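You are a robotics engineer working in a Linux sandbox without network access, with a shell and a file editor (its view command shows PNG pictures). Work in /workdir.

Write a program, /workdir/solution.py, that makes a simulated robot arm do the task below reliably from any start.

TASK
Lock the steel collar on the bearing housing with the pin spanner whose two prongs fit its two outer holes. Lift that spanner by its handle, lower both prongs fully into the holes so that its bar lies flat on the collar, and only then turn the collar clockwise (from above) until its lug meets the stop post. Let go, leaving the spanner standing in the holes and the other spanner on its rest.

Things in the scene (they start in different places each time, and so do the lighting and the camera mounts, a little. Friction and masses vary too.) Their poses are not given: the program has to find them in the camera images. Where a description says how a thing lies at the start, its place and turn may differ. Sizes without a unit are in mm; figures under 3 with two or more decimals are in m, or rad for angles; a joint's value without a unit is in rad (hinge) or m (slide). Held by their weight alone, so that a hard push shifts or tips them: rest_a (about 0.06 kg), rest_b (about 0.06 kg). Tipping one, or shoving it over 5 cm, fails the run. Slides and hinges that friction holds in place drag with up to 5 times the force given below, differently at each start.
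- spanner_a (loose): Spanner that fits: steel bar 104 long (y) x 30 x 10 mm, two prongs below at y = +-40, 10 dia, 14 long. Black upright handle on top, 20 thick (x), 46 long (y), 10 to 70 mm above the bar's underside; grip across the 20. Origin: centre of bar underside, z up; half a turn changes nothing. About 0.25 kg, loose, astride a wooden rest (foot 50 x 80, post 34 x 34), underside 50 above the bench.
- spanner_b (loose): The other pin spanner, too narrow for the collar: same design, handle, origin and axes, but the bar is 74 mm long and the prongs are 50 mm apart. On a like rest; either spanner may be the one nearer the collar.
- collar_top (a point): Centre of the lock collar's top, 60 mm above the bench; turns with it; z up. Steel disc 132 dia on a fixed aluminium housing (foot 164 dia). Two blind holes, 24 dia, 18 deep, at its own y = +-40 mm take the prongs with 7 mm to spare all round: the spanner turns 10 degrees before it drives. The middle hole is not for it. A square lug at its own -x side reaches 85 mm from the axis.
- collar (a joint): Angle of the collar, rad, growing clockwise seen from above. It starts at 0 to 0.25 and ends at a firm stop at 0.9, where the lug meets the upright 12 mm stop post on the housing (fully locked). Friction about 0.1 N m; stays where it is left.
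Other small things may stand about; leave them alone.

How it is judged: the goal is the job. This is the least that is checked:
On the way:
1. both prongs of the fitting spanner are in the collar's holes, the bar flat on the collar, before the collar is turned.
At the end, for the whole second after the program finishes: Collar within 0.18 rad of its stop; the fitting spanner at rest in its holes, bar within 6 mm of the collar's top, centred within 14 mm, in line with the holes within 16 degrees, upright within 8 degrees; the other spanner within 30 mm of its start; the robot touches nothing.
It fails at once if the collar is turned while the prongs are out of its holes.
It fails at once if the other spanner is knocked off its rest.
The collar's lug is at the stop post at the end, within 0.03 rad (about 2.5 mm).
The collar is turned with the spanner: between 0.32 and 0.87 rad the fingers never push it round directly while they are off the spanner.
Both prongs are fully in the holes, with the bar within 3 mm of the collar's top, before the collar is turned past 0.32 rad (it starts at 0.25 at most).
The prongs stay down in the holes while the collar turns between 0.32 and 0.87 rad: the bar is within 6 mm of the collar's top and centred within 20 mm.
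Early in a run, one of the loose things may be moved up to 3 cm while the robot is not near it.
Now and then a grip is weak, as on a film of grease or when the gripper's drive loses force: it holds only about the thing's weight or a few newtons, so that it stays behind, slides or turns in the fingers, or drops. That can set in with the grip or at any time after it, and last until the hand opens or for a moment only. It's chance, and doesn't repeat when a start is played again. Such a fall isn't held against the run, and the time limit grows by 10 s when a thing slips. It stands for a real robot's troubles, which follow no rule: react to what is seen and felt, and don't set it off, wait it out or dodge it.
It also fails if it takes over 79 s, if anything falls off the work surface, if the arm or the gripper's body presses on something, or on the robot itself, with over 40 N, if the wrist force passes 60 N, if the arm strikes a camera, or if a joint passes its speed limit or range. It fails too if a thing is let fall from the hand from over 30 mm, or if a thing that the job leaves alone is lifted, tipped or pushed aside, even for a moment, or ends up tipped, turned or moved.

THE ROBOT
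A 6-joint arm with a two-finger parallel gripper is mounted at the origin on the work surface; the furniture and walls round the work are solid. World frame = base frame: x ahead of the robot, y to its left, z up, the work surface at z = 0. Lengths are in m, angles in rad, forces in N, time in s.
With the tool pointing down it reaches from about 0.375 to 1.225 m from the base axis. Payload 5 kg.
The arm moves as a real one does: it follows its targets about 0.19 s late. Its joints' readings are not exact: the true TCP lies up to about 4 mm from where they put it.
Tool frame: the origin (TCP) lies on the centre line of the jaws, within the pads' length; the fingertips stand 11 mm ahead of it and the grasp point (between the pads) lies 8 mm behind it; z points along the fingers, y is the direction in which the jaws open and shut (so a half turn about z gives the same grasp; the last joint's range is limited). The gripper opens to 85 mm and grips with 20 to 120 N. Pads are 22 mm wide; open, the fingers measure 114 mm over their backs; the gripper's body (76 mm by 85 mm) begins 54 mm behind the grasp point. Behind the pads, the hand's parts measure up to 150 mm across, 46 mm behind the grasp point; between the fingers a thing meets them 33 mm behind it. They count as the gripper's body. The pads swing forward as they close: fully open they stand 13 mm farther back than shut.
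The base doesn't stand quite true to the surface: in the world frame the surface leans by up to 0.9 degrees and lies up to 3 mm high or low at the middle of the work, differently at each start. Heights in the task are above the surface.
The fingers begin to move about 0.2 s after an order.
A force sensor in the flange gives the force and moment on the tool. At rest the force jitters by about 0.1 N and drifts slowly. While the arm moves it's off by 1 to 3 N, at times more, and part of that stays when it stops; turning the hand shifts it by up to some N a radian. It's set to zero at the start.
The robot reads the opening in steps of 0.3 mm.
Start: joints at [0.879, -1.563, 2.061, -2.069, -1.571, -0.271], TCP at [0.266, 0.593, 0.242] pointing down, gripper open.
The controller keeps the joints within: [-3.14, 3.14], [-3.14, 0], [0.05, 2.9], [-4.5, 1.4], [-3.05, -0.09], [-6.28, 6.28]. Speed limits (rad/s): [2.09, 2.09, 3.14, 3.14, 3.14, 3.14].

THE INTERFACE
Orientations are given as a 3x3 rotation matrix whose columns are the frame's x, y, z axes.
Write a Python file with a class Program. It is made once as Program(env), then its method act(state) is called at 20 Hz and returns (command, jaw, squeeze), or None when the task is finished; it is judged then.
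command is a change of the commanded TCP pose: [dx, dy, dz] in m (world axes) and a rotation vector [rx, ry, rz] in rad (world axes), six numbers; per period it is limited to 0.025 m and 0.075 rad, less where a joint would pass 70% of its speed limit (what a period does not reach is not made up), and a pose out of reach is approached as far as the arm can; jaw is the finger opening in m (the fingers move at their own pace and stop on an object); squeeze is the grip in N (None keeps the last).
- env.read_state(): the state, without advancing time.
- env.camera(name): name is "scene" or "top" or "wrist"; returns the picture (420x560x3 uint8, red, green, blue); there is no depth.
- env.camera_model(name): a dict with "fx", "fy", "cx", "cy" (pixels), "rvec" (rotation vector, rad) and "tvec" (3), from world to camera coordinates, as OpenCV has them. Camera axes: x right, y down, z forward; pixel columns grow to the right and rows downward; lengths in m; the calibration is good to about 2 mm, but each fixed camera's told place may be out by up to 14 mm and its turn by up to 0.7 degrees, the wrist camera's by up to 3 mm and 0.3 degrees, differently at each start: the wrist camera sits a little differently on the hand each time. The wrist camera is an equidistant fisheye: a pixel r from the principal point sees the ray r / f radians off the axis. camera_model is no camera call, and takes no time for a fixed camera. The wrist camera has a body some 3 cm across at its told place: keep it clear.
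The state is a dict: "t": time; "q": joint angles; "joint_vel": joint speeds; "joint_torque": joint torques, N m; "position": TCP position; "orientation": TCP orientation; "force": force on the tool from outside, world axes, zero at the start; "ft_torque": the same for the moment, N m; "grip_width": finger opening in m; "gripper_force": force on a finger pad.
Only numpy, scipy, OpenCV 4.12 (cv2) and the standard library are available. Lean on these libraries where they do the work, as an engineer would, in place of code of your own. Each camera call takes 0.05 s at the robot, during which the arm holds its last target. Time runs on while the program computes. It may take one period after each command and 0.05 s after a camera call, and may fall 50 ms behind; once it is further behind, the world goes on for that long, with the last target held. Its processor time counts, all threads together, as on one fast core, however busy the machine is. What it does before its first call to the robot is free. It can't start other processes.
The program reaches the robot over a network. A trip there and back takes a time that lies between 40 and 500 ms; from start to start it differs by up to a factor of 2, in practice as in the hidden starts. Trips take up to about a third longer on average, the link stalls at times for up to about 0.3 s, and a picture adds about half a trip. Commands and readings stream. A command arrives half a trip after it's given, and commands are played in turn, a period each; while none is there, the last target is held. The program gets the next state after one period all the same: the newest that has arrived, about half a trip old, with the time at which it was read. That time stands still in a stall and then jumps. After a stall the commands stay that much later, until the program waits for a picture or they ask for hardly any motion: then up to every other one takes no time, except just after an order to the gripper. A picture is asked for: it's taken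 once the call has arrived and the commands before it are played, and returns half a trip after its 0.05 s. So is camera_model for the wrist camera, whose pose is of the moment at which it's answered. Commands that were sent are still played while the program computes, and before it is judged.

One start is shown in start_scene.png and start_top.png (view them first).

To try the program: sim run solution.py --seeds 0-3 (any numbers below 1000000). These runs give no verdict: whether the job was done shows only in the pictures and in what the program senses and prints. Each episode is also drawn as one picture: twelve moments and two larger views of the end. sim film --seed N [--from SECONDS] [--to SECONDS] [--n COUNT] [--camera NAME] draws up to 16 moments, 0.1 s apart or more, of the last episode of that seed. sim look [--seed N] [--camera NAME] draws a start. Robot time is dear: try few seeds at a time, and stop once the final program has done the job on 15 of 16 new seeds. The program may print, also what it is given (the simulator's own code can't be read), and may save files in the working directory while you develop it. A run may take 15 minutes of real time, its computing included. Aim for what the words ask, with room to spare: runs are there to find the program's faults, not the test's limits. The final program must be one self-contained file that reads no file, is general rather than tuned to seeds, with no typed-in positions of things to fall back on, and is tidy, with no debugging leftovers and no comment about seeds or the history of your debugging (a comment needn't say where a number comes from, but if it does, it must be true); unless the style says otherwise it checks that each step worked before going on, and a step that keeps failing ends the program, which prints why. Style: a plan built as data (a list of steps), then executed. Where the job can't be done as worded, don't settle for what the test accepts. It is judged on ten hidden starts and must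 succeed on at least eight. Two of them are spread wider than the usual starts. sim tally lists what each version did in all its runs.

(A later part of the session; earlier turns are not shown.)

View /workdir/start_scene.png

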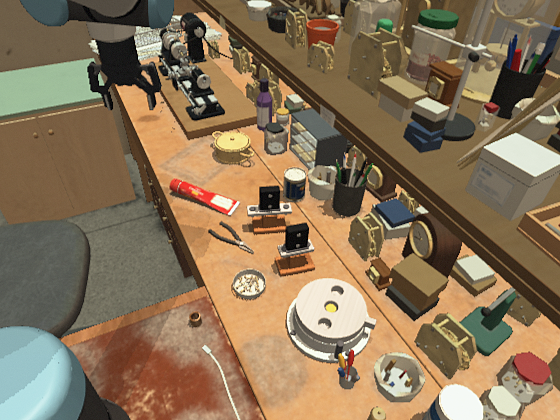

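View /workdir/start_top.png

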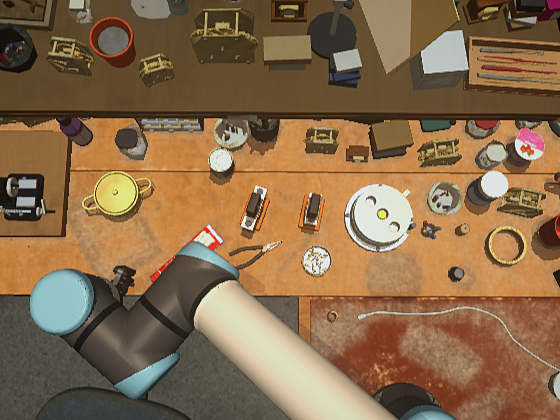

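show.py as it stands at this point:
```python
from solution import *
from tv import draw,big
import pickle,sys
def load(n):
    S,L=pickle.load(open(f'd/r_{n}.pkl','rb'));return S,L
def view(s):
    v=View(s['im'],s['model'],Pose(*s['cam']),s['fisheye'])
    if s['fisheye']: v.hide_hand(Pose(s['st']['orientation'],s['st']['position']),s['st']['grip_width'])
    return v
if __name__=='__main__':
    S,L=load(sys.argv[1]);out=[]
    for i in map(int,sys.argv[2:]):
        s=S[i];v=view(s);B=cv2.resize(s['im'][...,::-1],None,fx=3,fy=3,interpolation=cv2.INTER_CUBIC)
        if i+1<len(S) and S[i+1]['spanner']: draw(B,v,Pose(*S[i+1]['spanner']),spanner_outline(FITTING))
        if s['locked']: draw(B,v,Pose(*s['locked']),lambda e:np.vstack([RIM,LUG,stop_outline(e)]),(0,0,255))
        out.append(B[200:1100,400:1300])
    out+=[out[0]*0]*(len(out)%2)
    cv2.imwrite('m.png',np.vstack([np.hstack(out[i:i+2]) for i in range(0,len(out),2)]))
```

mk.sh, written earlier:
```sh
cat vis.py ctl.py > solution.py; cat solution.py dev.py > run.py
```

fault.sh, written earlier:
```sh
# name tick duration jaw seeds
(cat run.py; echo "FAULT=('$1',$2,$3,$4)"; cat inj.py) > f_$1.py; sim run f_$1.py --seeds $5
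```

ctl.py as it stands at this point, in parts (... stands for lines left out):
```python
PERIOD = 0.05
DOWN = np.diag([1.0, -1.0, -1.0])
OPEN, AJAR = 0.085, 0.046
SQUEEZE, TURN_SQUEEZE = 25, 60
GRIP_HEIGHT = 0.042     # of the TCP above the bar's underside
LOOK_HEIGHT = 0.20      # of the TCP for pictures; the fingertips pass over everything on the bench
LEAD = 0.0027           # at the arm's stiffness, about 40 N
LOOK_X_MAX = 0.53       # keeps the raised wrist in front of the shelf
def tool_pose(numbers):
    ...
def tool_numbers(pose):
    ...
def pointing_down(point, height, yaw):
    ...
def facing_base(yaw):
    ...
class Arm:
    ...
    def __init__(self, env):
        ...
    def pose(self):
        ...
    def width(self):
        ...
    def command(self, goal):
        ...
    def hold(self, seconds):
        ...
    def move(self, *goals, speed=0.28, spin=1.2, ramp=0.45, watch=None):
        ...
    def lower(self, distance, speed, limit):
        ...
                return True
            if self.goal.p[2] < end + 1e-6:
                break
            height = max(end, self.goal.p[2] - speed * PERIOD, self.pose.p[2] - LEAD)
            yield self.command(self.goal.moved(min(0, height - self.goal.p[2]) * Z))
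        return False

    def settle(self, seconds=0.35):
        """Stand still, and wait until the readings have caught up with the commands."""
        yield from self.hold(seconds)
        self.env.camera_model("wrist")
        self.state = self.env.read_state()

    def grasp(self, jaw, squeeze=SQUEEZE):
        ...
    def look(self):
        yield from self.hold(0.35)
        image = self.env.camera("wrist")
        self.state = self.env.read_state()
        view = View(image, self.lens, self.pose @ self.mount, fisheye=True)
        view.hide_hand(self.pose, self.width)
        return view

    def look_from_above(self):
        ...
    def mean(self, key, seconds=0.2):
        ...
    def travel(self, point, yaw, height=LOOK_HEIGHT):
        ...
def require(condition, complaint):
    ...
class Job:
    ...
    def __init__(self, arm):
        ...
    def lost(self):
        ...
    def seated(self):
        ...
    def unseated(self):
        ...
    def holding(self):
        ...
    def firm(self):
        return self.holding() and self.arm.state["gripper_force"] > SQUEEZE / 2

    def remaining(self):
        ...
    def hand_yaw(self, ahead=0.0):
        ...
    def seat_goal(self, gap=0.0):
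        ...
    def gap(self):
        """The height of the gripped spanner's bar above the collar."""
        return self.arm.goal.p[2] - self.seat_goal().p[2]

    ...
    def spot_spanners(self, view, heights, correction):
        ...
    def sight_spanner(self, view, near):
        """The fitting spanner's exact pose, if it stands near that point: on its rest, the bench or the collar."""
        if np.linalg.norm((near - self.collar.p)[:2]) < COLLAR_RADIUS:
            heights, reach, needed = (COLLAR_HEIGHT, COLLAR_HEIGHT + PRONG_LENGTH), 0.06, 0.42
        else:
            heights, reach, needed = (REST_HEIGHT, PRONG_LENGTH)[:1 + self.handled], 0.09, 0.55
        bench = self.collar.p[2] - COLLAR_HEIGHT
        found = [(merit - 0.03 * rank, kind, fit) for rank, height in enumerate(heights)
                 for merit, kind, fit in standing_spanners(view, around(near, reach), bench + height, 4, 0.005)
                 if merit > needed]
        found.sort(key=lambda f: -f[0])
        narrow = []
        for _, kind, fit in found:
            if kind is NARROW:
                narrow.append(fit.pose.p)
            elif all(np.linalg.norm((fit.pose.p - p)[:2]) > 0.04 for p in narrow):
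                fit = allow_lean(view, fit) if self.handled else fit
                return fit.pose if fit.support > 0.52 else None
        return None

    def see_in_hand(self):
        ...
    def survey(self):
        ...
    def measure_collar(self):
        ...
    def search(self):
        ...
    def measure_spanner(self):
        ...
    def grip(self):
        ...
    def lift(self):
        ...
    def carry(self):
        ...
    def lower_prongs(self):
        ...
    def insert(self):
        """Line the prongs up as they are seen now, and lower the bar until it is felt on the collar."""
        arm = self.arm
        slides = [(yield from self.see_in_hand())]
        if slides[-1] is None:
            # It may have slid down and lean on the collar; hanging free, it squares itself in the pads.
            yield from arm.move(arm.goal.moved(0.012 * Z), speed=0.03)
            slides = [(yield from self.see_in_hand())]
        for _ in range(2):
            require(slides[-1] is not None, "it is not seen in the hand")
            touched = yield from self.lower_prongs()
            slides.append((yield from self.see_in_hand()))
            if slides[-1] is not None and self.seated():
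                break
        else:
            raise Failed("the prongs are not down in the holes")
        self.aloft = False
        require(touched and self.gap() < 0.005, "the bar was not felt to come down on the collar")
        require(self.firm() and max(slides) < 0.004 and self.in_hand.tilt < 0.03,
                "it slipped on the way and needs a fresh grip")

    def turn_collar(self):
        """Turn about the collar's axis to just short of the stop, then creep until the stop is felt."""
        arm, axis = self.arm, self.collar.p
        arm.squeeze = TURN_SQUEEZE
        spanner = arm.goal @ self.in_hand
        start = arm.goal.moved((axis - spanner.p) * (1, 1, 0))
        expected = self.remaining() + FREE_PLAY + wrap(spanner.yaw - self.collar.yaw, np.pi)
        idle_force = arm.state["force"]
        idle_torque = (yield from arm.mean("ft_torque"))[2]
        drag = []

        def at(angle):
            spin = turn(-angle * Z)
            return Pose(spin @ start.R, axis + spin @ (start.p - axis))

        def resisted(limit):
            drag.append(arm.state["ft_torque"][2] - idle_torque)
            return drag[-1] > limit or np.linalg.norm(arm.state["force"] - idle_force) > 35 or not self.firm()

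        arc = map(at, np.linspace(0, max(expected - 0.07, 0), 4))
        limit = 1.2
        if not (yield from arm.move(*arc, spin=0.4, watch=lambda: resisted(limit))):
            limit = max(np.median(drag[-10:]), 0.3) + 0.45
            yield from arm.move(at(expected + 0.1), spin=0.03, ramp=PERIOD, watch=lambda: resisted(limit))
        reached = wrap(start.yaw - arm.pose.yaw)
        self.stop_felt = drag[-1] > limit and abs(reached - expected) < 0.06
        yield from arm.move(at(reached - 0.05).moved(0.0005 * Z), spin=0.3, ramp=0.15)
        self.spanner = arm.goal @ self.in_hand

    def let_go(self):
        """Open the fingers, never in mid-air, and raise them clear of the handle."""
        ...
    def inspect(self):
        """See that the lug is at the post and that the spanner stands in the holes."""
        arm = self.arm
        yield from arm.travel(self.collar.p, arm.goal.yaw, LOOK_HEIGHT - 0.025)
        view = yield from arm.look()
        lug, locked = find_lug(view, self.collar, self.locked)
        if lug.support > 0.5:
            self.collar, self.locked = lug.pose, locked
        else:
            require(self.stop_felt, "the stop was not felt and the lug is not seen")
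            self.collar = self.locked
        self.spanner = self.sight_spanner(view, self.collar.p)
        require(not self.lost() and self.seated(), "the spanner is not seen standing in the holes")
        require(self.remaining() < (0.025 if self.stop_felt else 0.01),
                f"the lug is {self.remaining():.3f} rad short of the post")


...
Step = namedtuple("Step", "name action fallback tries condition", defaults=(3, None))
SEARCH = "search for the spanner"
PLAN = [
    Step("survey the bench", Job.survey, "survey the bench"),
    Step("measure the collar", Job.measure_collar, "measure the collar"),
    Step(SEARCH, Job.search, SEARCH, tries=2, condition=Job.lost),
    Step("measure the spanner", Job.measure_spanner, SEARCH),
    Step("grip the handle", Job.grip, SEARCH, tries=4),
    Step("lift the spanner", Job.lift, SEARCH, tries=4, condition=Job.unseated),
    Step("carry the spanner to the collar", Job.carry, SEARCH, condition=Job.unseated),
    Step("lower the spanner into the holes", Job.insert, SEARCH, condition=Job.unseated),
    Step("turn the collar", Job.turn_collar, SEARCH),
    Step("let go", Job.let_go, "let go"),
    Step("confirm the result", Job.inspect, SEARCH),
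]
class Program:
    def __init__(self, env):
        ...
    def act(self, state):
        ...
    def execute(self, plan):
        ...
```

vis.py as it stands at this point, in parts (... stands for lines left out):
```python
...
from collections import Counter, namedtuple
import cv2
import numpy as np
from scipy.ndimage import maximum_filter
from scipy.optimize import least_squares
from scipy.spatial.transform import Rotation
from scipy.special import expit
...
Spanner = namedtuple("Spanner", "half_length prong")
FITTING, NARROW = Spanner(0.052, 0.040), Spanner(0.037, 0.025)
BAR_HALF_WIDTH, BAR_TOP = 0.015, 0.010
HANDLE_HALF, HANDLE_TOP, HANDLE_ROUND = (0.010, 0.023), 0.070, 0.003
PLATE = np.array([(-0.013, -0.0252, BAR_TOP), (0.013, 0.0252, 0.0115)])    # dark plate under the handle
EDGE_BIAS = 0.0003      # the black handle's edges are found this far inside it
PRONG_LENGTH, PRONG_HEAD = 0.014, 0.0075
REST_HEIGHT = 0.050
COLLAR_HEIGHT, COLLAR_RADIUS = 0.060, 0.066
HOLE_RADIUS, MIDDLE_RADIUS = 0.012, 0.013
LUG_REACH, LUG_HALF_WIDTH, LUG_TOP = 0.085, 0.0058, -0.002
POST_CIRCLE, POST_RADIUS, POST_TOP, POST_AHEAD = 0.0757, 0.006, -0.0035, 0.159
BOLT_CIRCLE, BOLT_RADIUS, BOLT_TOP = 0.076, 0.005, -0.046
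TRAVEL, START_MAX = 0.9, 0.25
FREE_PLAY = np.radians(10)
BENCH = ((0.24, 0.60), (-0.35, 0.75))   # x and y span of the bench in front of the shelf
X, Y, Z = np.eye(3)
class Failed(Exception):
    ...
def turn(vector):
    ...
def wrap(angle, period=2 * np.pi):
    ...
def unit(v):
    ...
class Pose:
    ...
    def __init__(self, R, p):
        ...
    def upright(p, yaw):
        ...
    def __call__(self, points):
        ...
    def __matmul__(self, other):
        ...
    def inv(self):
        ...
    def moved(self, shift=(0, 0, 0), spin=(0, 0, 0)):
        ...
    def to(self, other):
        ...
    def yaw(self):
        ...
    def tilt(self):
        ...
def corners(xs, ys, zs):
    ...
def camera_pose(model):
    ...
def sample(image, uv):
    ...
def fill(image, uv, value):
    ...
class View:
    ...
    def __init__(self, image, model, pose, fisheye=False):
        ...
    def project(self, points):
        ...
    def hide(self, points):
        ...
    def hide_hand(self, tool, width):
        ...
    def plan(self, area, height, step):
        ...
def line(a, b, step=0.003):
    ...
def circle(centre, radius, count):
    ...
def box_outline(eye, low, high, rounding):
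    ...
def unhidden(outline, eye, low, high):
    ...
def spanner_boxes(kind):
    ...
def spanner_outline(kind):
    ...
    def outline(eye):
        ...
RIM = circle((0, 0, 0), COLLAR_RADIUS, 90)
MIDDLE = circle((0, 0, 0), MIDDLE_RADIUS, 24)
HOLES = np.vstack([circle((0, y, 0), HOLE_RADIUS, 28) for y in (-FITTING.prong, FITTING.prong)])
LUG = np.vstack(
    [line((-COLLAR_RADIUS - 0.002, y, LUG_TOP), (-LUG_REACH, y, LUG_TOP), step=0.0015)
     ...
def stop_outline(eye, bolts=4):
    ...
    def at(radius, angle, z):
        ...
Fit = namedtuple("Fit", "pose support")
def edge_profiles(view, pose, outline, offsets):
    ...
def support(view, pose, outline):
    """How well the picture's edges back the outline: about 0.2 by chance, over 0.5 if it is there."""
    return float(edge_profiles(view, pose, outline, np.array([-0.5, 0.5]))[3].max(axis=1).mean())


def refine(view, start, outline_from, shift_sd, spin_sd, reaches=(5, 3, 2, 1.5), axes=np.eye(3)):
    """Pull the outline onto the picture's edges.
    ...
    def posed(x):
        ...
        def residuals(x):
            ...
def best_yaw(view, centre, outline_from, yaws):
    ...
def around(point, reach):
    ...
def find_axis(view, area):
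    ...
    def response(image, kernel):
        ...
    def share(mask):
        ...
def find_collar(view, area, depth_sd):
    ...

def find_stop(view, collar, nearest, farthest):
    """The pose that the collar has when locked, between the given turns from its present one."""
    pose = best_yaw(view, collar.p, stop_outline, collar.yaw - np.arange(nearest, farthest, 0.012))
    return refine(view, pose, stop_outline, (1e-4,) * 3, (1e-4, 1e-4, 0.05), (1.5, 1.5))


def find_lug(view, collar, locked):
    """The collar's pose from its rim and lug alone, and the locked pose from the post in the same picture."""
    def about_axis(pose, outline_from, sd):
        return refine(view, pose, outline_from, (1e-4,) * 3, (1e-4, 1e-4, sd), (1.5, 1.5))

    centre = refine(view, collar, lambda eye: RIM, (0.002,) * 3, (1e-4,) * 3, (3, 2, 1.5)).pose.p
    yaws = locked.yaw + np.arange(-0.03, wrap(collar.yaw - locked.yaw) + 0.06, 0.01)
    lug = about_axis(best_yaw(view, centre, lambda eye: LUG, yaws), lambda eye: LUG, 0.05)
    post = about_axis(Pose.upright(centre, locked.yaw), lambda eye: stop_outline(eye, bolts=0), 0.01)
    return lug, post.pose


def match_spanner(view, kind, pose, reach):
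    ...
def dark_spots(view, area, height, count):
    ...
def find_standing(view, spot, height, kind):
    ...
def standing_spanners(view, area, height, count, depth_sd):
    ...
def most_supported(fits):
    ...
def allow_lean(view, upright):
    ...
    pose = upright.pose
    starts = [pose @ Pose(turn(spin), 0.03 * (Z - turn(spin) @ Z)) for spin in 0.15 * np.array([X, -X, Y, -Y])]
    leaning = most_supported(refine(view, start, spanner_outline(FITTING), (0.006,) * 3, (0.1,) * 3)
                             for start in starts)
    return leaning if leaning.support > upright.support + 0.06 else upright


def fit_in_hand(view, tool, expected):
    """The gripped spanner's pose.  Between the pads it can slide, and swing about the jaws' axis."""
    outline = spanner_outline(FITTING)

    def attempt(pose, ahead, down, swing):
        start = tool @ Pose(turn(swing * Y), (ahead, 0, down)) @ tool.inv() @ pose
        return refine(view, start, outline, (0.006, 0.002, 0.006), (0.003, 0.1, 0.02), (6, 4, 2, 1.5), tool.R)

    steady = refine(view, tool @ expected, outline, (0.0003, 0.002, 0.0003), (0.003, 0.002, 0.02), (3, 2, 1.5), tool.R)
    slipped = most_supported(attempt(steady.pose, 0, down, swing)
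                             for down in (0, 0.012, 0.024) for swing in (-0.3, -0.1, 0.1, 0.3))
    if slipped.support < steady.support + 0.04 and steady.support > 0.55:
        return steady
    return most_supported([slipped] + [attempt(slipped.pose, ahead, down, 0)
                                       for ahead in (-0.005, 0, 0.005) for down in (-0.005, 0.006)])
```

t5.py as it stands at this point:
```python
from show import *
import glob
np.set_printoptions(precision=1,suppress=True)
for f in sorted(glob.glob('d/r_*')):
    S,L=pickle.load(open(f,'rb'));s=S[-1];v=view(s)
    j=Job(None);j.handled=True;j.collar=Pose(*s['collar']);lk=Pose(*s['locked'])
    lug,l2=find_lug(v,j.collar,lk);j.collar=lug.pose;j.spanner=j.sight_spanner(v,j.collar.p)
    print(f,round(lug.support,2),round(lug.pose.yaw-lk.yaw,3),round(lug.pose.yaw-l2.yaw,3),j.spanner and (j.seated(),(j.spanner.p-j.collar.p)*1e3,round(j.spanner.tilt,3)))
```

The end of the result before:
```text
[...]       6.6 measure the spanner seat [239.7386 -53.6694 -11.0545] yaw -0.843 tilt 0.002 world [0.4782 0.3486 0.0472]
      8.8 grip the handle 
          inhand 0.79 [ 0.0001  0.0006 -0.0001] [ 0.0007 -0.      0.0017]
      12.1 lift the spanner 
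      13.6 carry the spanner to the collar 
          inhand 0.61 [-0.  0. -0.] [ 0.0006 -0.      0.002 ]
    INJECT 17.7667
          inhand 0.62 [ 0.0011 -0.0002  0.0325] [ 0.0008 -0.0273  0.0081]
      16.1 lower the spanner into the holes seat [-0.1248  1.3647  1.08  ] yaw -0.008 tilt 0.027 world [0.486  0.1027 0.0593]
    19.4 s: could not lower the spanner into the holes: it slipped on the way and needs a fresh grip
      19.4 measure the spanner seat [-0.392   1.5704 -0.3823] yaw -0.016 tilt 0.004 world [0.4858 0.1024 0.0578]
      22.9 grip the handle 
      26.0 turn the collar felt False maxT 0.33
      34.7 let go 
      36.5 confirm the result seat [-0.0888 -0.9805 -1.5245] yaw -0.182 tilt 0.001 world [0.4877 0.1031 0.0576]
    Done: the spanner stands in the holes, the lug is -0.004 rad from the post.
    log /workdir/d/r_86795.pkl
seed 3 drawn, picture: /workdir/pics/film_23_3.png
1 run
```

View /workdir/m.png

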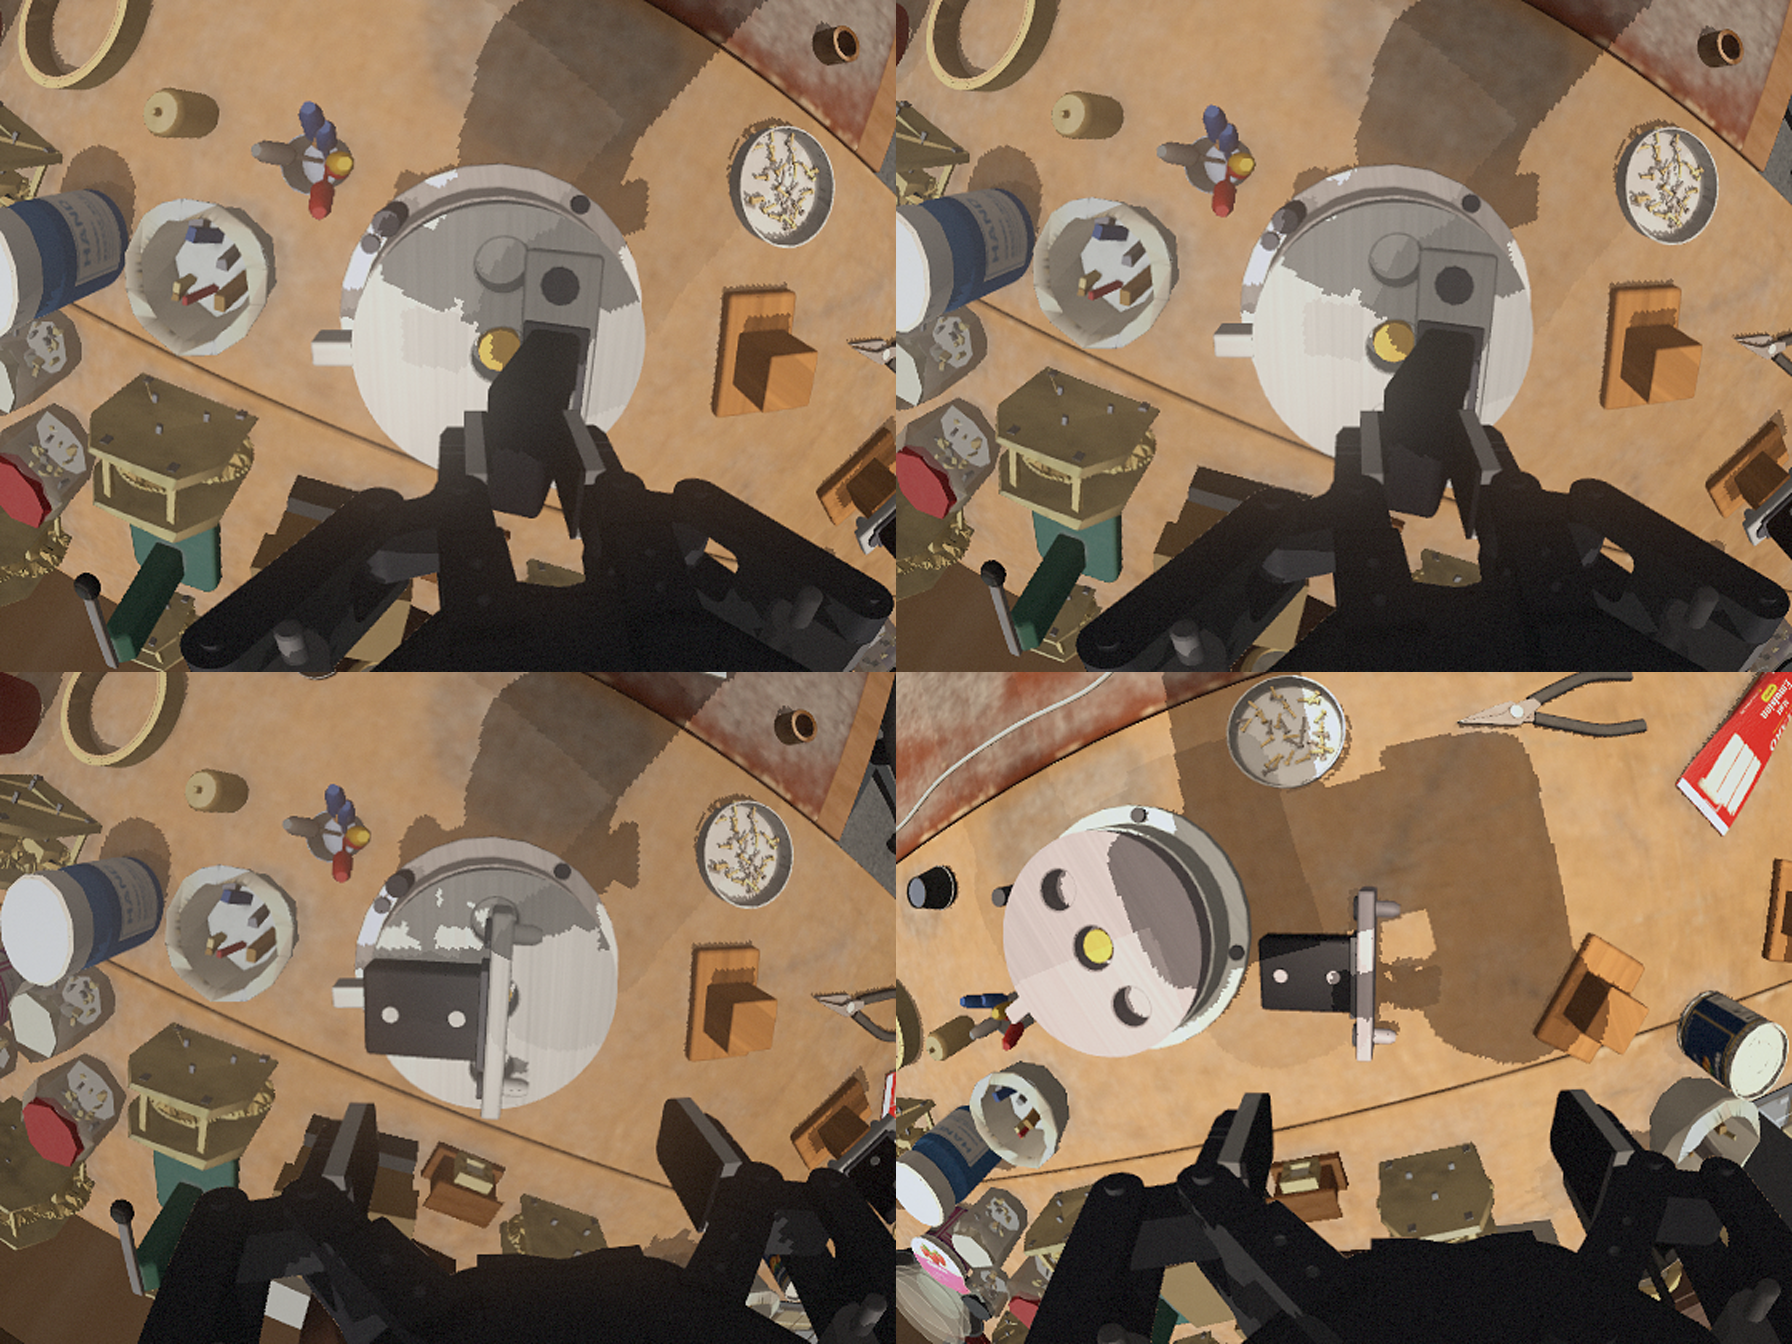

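```bash
cd /workdir; python3 -c "
from show import *
np.set_printoptions(precision=2,suppress=True)
S,L=load(86795)
for st,p,y in L[::5]:
  if 25.5<st['t']<36: print(round(st['t'],2),round(Pose(st['orientation'],p).yaw,3),round(st['position'][2]*1e3,1),st['force'].round(1),st['ft_torque'],round(st['grip_width'],4),round(st['gripper_force']))
"; python3 show.py 86795 7 8
```

View /workdir/m.png

```text
25.55 -2.9 100.0 [-3.2 -0.9  2. ] [-0.03  0.25 -0.  ] 0.0198 28
26.08 -2.9 99.9 [-2.2 -1.   0.4] [-0.08 -0.03  0.01] 0.0198 13
26.33 -2.9 100.1 [-2.1 -1.3 -2. ] [-0.06 -0.03  0.01] 0.0198 13
26.59 -2.9 100.7 [-1.8 -0.9 -2. ] [-0.09  0.01  0.01] 0.0198 13
26.84 -2.906 100.8 [-2.4 -1.3 -1.8] [-0.05  0.06  0.03] 0.0198 13
27.09 -2.959 100.8 [-2.3 -1.2 -2.1] [-0.04  0.01  0.01] 0.0198 13
27.33 -3.047 100.8 [-2.5 -1.3 -2.3] [-0.04  0.03  0.03] 0.0198 13
27.58 3.141 100.8 [-1.7 -0.8 -2.4] [0.16 0.02 0.22] 0.0198 15
27.83 3.045 100.8 [-2.  -1.2 -1.2] [0.13 0.03 0.24] 0.0198 13
28.09 2.946 100.8 [-2.5 -0.3 -1. ] [0.15 0.08 0.23] 0.0198 13
28.34 2.85 100.8 [-2.2  0.1 -0.3] [0.15 0.04 0.23] 0.0198 13
28.58 2.757 100.8 [-1.6  0.2 -1.4] [ 0.15 -0.02  0.23] 0.0198 13
28.84 2.669 100.9 [-1.2  0.2 -1.2] [ 0.12 -0.08  0.23] 0.0198 13
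29.08 2.638 100.9 [-1.2 -0.3 -0.7] [ 0.12 -0.1   0.22] 0.0198 13
29.33 2.628 100.9 [-1.9 -0.5 -0.6] [ 0.13 -0.09  0.22] 0.0198 13
29.59 2.62 100.9 [-1.1  0.1 -0.5] [ 0.11 -0.09  0.22] 0.0198 13
29.82 2.613 100.9 [-1.5  0.2 -0.5] [ 0.13 -0.1   0.21] 0.0198 13
30.08 2.605 100.9 [-1.1  0.3 -0.4] [ 0.12 -0.1   0.22] 0.0198 13
30.33 2.598 100.9 [-1.2 -0.5 -0.9] [ 0.1  -0.11  0.22] 0.0198 13
30.58 2.59 100.9 [-1.3 -0.5 -0.9] [ 0.1  -0.11  0.2 ] 0.0198 13
30.83 2.583 100.9 [-1.6 -0.  -0.2] [ 0.1  -0.12  0.2 ] 0.0198 13
31.09 2.575 100.9 [-1.2  0.1 -0.6] [ 0.09 -0.13  0.21] 0.0198 13
31.34 2.568 100.9 [-1.2 -0.2 -0.8] [ 0.08 -0.12  0.21] 0.0198 13
31.59 2.56 100.9 [-1.1 -0.  -0.5] [ 0.1  -0.11  0.22] 0.0198 13
31.83 2.553 100.9 [-1.2 -0.4 -0.8] [ 0.08 -0.12  0.21] 0.0198 13
32.09 2.546 100.9 [-1.6 -0.2 -0.6] [ 0.11 -0.04  0.31] 0.0198 17
32.34 2.538 100.9 [-1.9 -0.1 -1.2] [ 0.11 -0.04  0.27] 0.0201 13
32.59 2.531 100.9 [-2.2 -0.5 -1. ] [ 0.09 -0.03  0.29] 0.0203 13
32.83 2.524 100.9 [-2.1 -0.5 -0.4] [ 0.09 -0.02  0.29] 0.0203 13
33.08 2.516 100.9 [-1.5  0.3 -0. ] [ 0.09 -0.03  0.29] 0.0206 13
33.33 2.508 100.9 [-1.3  0.  -0.5] [ 0.08 -0.02  0.29] 0.0206 13
33.58 2.501 100.8 [-1.6 -0.1 -1.1] [ 0.06 -0.02  0.3 ] 0.0208 13
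33.83 2.494 100.9 [-1.6  0.1 -0.9] [ 0.05 -0.03  0.3 ] 0.0211 13
34.09 2.486 100.8 [-1.8 -0.  -1.1] [ 0.06 -0.02  0.31] 0.0211 13
34.34 2.478 100.8 [-1.2  0.4 -0.9] [ 0.04 -0.01  0.3 ] 0.0213 13
34.58 2.471 100.8 [-1.2  0.2 -1.1] [ 0.04 -0.02  0.32] 0.0213 13
34.83 2.473 100.9 [-1.1  0.1 -1.7] [ 0.07 -0.06  0.21] 0.0216 10
35.09 2.516 101.2 [-1.8 -0.  -1.2] [ 0.1  -0.06  0.26] 0.0206 13
35.34 2.527 101.3 [-1.9 -0.  -0.4] [-0.01  0.03  0.01] 0.0424 0
35.89 2.528 101.3 [-1.8 -0.5 -0.3] [-0.    0.02  0.01] 0.046 0
```

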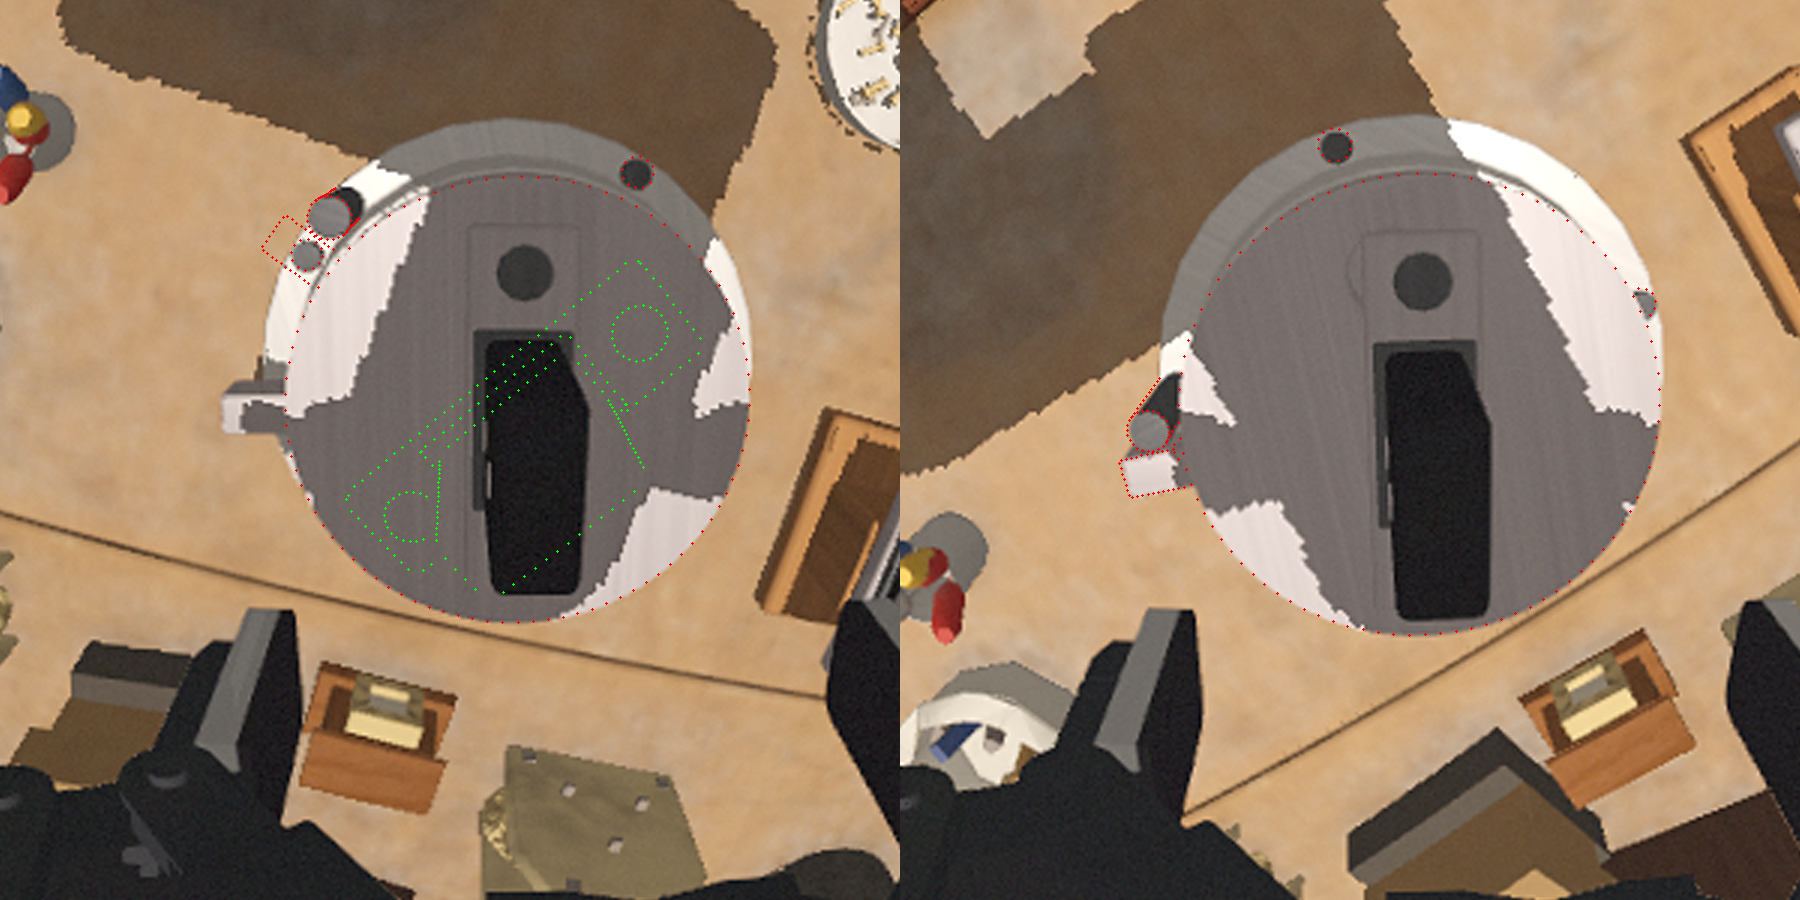

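```bash
cd /workdir; python3 - <<'E'
s=open('ctl.py').read()
def rep(a,b):
    global s
    assert a in s,a
    s=s.replace(a,b)
rep("> SQUEEZE / 2","> 0.75 * SQUEEZE")
rep('''        if slides[-1] is None:
            # It may have slid down and lean on the collar; hanging free, it squares itself in the pads.
            yield from arm.move(arm.goal.moved(0.012 * Z), speed=0.03)
            slides = [(yield from self.see_in_hand())]
''','')
rep('''collar."""
        arm = self.arm
        slides =''','''collar."""
        slides =''')
open('ctl.py','w').write(s)
s=open('vis.py').read()
s=s[:s.index("def fit_in_hand")]+'''def fit_in_hand(view, tool, expected):
    """The gripped spanner's pose.

    Between the pads it can slide, and swing about the jaws' axis; once it has
    slid down to the fingertips it can roll as well.
    """
    outline = spanner_outline(FITTING)

    def attempt(pose, shift, spin, roll_sd=0.003):
        start = tool @ Pose(turn(spin), shift) @ tool.inv() @ pose
        return refine(view, start, outline, (0.006, 0.002 + 0.04 * roll_sd, 0.006), (roll_sd, 0.1, 0.02),
                      (6, 4, 2, 1.5), tool.R)

    steady = refine(view, tool @ expected, outline, (0.0003, 0.002, 0.0003), (0.003, 0.002, 0.02), (3, 2, 1.5), tool.R)
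    best = most_supported(attempt(steady.pose, down * Z, swing * Y)
                          for down in (0, 0.012, 0.024) for swing in (-0.3, -0.1, 0.1, 0.3))
    if best.support < steady.support + 0.04 and steady.support > 0.55:
        return steady
    best = most_supported([best] + [attempt(best.pose, (ahead, 0, down), 0 * Y)
                                    for ahead in (-0.005, 0, 0.005) for down in (-0.005, 0.006)])
    if best.support > 0.55:
        return best
    return most_supported([best] + [attempt(steady.pose, (ahead, 0.008 * roll, 0.03), roll * X, 0.1)
                                    for ahead in (-0.006, 0, 0.006) for roll in np.linspace(-0.4, 0.4, 8)])
'''
open('vis.py','w').write(s)
E
sh mk.sh; python3 -c "
from show import *
import time
np.set_printoptions(precision=3,suppress=True)
for n,i in ((3883,5),(3883,6),(84673,7)):
    S,L=load(n);s=S[i];v=view(s);t=Pose(s['st']['orientation'],s['st']['position']);e=Pose(*s['in_hand']);t0=time.time();f=fit_in_hand(v,t,e)
    print(f.support,e.to(t.inv()@f.pose),time.time()-t0)
"
```

```text
0.3513001799583435 (array([0.002, 0.001, 0.003]), array([0.   , 0.058, 0.006])) 0.7533566951751709
0.38003620505332947 (array([-0.017,  0.003,  0.01 ]), array([ 0.002, -0.399,  0.006])) 0.7283143997192383
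0.3985314965248108 (array([0.003, 0.002, 0.006]), array([-0.   , -0.028, -0.003])) 0.7145602703094482
```

```bash
cd /workdir; sed -i 's/(ahead, 0.008 \* roll, 0.03)/(ahead, -0.024 * roll, 0.03)/' vis.py; sh mk.sh; python3 -c "
from show import *
import time
np.set_printoptions(precision=3,suppress=True)
for n,i in ((3883,5),(3883,6),(84673,7)):
    S,L=load(n);s=S[i];v=view(s);t=Pose(s['st']['orientation'],s['st']['position']);e=Pose(*s['in_hand']);t0=time.time();f=fit_in_hand(v,t,e)
    print(f.support,e.to(t.inv()@f.pose),time.time()-t0)
"; sh fault.sh carry 20 8 0.03 9
```

```text
0.7137516736984253 (array([-0.003,  0.023,  0.025]), array([-0.374,  0.012,  0.012])) 0.6462397575378418
0.7110898494720459 (array([-0.003,  0.022,  0.025]), array([-0.358,  0.02 ,  0.013])) 0.6426424980163574
0.7546840310096741 (array([-0.   ,  0.023,  0.027]), array([-0.377, -0.004,  0.032])) 0.6126902103424072
seed 9: ran (45.51 s, 2.71 s of it while the program computed)
  peaks (forces smoothed over 0.04 s; joint_speed as a share of its limit): {'wrist_N': 12.35, 'joint_speed': 0.4}
  printed:
      0.2 survey the bench 
      0.3 measure the collar [0.4878 0.0414 0.0603] yaw 1.99 rem 0.700
      7.5 measure the spanner seat [164.8425 -22.6216  -8.8424] yaw 0.057 tilt 0.002 world [0.4408 0.201  0.0514]
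      9.6 grip the handle 
          inhand 0.79 [-0.0001  0.0003 -0.    ] [-0.0001  0.0001  0.0003]
      12.8 lift the spanner 
    INJECT 15.6417
      14.5 carry the spanner to the collar 
          inhand 0.7 [-0.0034  0.0163  0.0216] [-0.2682  0.0156  0.0059]
          inhand 0.69 [ 0.0004 -0.0003  0.0001] [ 0.001  -0.0002 -0.0034]
      16.1 lower the spanner into the holes seat [-0.1943  0.487   1.3238] yaw 0.003 tilt 0.001 world [0.4875 0.041  0.0616]
    25.8 s: could not lower the spanner into the holes: it slipped on the way and needs a fresh grip
      25.8 measure the spanner seat [-1.1049  1.7039  3.1096] yaw -0.010 tilt 0.001 world [0.4867 0.0397 0.0634]
      29.7 grip the handle 
      33.1 turn the collar felt True maxT 1.39
      40.0 let go 
      42.0 confirm the result seat [-0.085  -0.2178  1.4957] yaw -0.155 tilt 0.007 world [0.4879 0.0413 0.0628]
    Done: the spanner stands in the holes, the lug is -0.001 rad from the post and the stop was felt.
    log /workdir/d/r_3883.pkl
seed 9 drawn, picture: /workdir/pics/film_24_9.png
1 run
```

```bash
cd /workdir; python3 - <<'E'
s=open('vis.py').read()
def rep(a,b):
    global s
    assert a in s,a
    s=s.replace(a,b)
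rep('''    return float(edge_profiles(view, pose, outline, np.array([-0.5, 0.5]))[3].max(axis=1).mean())
''','''    try:
        return float(edge_profiles(view, pose, outline, np.array([-0.5, 0.5]))[3].max(axis=1).mean())
    except Failed:
        return 0.0
''')
rep("about 0.2 by chance, over 0.5 if it is there","0 to 1, and over 0.5 if it is there")
rep("def find_lug(view, collar, locked):","def find_lug(view, locked):")
rep("refine(view, collar, lambda eye: RIM, (0.002,)","refine(view, locked, lambda eye: RIM, (0.002,)")
rep("np.arange(-0.03, wrap(collar.yaw - locked.yaw) + 0.06, 0.01)","np.arange(-0.03, TRAVEL + 0.03, 0.01)")
open('vis.py','w').write(s)
s=open('ctl.py').read()
rep("find_lug(view, self.collar, self.locked)","find_lug(view, self.locked)")
rep('''        self.spanner = arm.goal @ self.in_hand

    def let_go''','''        self.spanner = arm.goal @ self.in_hand
        self.collar = self.locked.moved(spin=np.clip(expected - reached, 0, self.remaining()) * Z)

    def let_go''')
rep("np.clip(expected - reached, 0, self.remaining())","max(0, min(expected - reached, self.remaining()))")
rep('''        yield from self.hold(0.35)
        image''','''        yield from self.hold(0.55)
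        image''')
rep("def settle(self, seconds=0.35)","def settle(self, seconds)")
open('ctl.py','w').write(s)
E
sh mk.sh; sed -i 's/find_lug(v,j.collar,lk)/find_lug(v,lk)/' t5.py; python3 t5.py; python3 -c "
from show import *
S,L=load(3883)
for st,p,y in L:
  if 9.6<st['t']<11.2: print(round(st['t'],2),(st['position']*1e3).round(1),(p*1e3).round(1))
"; sim run run.py --seeds 100-103
```

```text
d/r_1319.pkl 0.8 0.005 0.001 (np.True_, array([-0.6, -0.4,  1.4]), np.float64(0.006))
d/r_3883.pkl 0.78 -0.001 -0.001 (np.True_, array([ 0.1, -0.1,  1.6]), np.float64(0.007))
d/r_4456.pkl 0.81 -0.004 -0.009 (np.True_, array([-0.1,  0. , -1.4]), np.float64(0.005))
d/r_63070.pkl 0.8 0.002 -0.003 (np.True_, array([ 0.2, -0.6,  0.6]), np.float64(0.004))
d/r_68123.pkl 0.77 0.0 -0.009 (np.True_, array([ 1.2, -0.6, -2.1]), np.float64(0.003))
d/r_83679.pkl 0.79 0.68 0.679 None
d/r_84673.pkl 0.8 0.844 0.85 None
d/r_85539.pkl 0.76 0.006 -0.004 (np.True_, array([-0.7, -2.1,  0.3]), np.float64(0.002))
d/r_86795.pkl 0.75 0.005 -0.004 (np.True_, array([ 0.9, -0.5, -1.7]), np.float64(0.001))
d/r_95173.pkl 0.51 0.78 0.78 None
d/r_97957.pkl 0.74 -0.003 -0.006 (np.True_, array([-0.2, -0.1,  1.2]), np.float64(0.007))
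9.78 [441.2 200.9 185. ] [441.2 200.9 184.3]
9.83 [441.2 200.9 185. ] [441.2 200.9 182.7]
9.88 [441.2 200.9 185. ] [441.2 200.9 180. ]
9.92 [441.2 200.9 185. ] [441.1 200.9 175.8]
9.97 [441.2 200.9 185. ] [441.1 200.9 170.4]
10.03 [441.2 200.9 185. ] [441.  200.9 164.2]
10.08 [441.2 200.9 185. ] [441.  200.9 158. ]
10.13 [441.2 200.9 185. ] [440.9 200.9 152.6]
10.18 [441.2 200.9 185. ] [440.9 200.9 148.5]
10.22 [441.2 200.9 185. ] [440.9 200.9 145.7]
10.28 [441.2 200.9 184.9] [440.9 200.9 144.2]
10.32 [441.2 200.9 184.8] [440.9 200.9 143.6]
10.38 [441.3 200.9 184.2] [440.9 200.9 143.4]
10.43 [441.3 200.9 182.8] [440.9 200.9 143.3]
10.47 [441.3 200.9 180.9] [440.9 200.9 142.6]
10.53 [441.4 200.9 177.9] [440.9 200.9 141.1]
10.57 [441.4 200.9 173.8] [440.9 200.9 138.9]
10.63 [441.3 200.9 168. ] [440.9 200.9 136.1]
10.68 [441.2 200.9 162.8] [440.9 200.9 133.2]
10.73 [441.1 200.9 157.8] [440.9 200.9 130.2]
10.78 [441.  200.9 153.5] [440.9 200.9 127.3]
10.82 [440.9 200.9 150.6] [440.9 200.9 124.3]
10.87 [440.8 200.9 148.3] [440.9 200.9 121.4]
10.93 [440.8 200.9 146. ] [440.9 200.9 118.4]
10.97 [440.8 200.9 145. ] [440.9 200.9 115.5]
11.03 [440.8 200.9 144.1] [440.9 200.9 112.6]
11.08 [440.9 200.9 143. ] [440.9 200.9 109.6]
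11.12 [440.9 200.9 141.9] [440.9 200.9 106.7]
11.18 [441.  200.9 139.8] [440.9 200.9 103.7]
seed 100: ran (41.78 s, 6.29 s of it while the program computed)
  peaks (forces smoothed over 0.04 s; joint_speed as a share of its limit): {'wrist_N': 13.01, 'joint_speed': 0.36}
  printed:
      0.2 survey the bench 
      0.2 measure the collar [0.4919 0.1107 0.0597] yaw 1.50 rem 0.655
      7.7 measure the spanner seat [144.4034  63.2911  -9.9902] yaw 0.634 tilt 0.004 world [0.4389 0.2591 0.0497]
      9.9 grip the handle 
          inhand 0.78 [ 0.0002 -0.0003  0.0115] [0.0012 0.0091 0.0026]
      13.1 lift the spanner 
    15.4 s: could not lift the spanner: it slipped in the fingers, or the grip is weak
      15.4 measure the spanner seat [143.6794  63.0371  -9.8527] yaw 0.630 tilt 0.003 world [0.4391 0.2584 0.0499]
      19.3 grip the handle 
          inhand 0.77 [-0.     -0.0001 -0.    ] [0.     0.0001 0.0024]
      22.8 lift the spanner 
      24.7 carry the spanner to the collar 
      26.3 lower the spanner into the holes seat [ 0.0042  0.0059 35.9988] yaw 0.000 tilt 0.000 world [0.4919 0.1107 0.0957]
    27.5 s: could not lower the spanner into the holes: the spanner has left the hand
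      27.5 measure the spanner 
    31.2 s: could not measure the spanner: it does not stand where it was expected
      31.2 search for the spanner 
    33.1 s: could not search for the spanner: the fitting spanner is nowhere seen standing; it may have toppled over
      33.1 search for the spanner 
    37.5 s: could not search for the spanner: the fitting spanner is nowhere seen standing; it may have toppled over
    Giving up after 2 tries.
    log /workdir/d/r_41801.pkl
seed 101: ran (45.39 s, 1.85 s of it while the program computed)
  peaks (forces smoothed over 0.04 s; joint_speed as a share of its limit): {'wrist_N': 18.43, 'joint_speed': 0.45}
  printed:
      0.2 survey the bench 
      0.3 measure the collar [0.4463 0.0713 0.0608] yaw 1.99 rem 0.804
      7.8 measure the spanner seat [ 179.5413 -216.5839  -11.7946] yaw -0.847 tilt 0.002 world [0.5717 0.3231 0.049 ]
      10.5 grip the handle 
          inhand 0.83 [0.0005 0.0003 0.0002] [ 0.0008 -0.0006 -0.0053]
      13.9 lift the spanner 
      15.9 carry the spanner to the collar 
          inhand 0.8 [0.0002 0.     0.    ] [ 0.0008 -0.0002  0.003 ]
          inhand 0.82 [ 0.0002 -0.0001 -0.    ] [ 0.0009 -0.0002 -0.0001]
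      18.6 lower the spanner into the holes seat [-0.0267  0.3002 -0.3049] yaw 0.000 tilt 0.001 world [0.446  0.0712 0.0605]
      32.3 turn the collar felt True maxT 1.58
      39.7 let go 
      41.7 confirm the result seat [-0.3705  0.262  -1.3763] yaw -0.149 tilt 0.003 world [0.446  0.0712 0.06  ]
    Done: the spanner stands in the holes, the lug is -0.009 rad from the post and the stop was felt.
    log /workdir/d/r_62203.pkl
seed 102: ran (42.33 s, 1.89 s of it while the program computed)
  peaks (forces smoothed over 0.04 s; joint_speed as a share of its limit): {'wrist_N': 16.19, 'joint_speed': 0.41}
  printed:
      0.1 survey the bench 
      0.2 measure the collar [0.4301 0.057  0.055 ] yaw 1.86 rem 0.866
      7.1 measure the spanner seat [ 224.3675 -188.8138  -10.7196] yaw -0.087 tilt 0.004 world [0.5462 0.3263 0.0443]
      9.7 grip the handle 
          inhand 0.81 [ 0.0002 -0.0003  0.    ] [ 0.0005 -0.0002  0.0001]
      12.9 lift the spanner 
      14.7 carry the spanner to the collar 
          inhand 0.64 [ 0. -0.  0.] [ 0.0004 -0.0001  0.003 ]
          inhand 0.6 [ 0.      0.0001 -0.    ] [ 0.0001 -0.     -0.0005]
      17.4 lower the spanner into the holes seat [ 0.2174  0.2154 -1.4094] yaw 0.001 tilt 0.000 world [0.4299 0.0571 0.0536]
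      29.7 turn the collar felt True maxT 1.39
      36.8 let go 
      38.7 confirm the result seat [-0.1103  0.3253 -0.3265] yaw -0.136 tilt 0.004 world [0.4296 0.057  0.0542]
    Done: the spanner stands in the holes, the lug is -0.005 rad from the post and the stop was felt.
    log /workdir/d/r_25703.pkl
seed 103: ran (40.04 s, 1.72 s of it while the program computed)
  peaks (forces smoothed over 0.04 s; joint_speed as a share of its limit): {'wrist_N': 8.74, 'joint_speed': 0.53}
  printed:
      0.2 survey the bench 
      0.2 measure the collar [0.4626 0.04   0.0583] yaw 2.23 rem 0.900
      7.2 measure the spanner seat [164.5008 -53.6329 -12.3278] yaw -0.887 tilt 0.002 world [0.4048 0.2031 0.046 ]
      9.5 grip the handle 
          inhand 0.8 [0.0003 0.0005 0.0001] [ 0.0007 -0.0003  0.0026]
      12.7 lift the spanner 
      14.4 carry the spanner to the collar 
          inhand 0.67 [ 0.0002 -0.0001  0.0001] [ 0.0008 -0.0003 -0.0015]
          inhand 0.69 [ 0.0001 -0.0002  0.    ] [ 0.0008 -0.0002  0.0032]
      16.1 lower the spanner into the holes seat [0.0499 0.2689 0.4352] yaw -0.003 tilt 0.000 world [0.4624 0.0399 0.0588]
      27.7 turn the collar felt True maxT 1.47
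      34.7 let go 
      36.6 confirm the result seat [ 0.1482  0.0574 -1.3656] yaw -0.153 tilt 0.002 world [0.4625 0.0399 0.0579]
    Done: the spanner stands in the holes, the lug is -0.000 rad from the post and the stop was felt.
    log /workdir/d/r_95203.pkl
seed 100 drawn, picture: /workdir/pics/film_28_100.png
seed 101 drawn, picture: /workdir/pics/film_28_101.png
seed 102 drawn, picture: /workdir/pics/film_28_102.png
seed 103 drawn, picture: /workdir/pics/film_28_103.png
4 run
```

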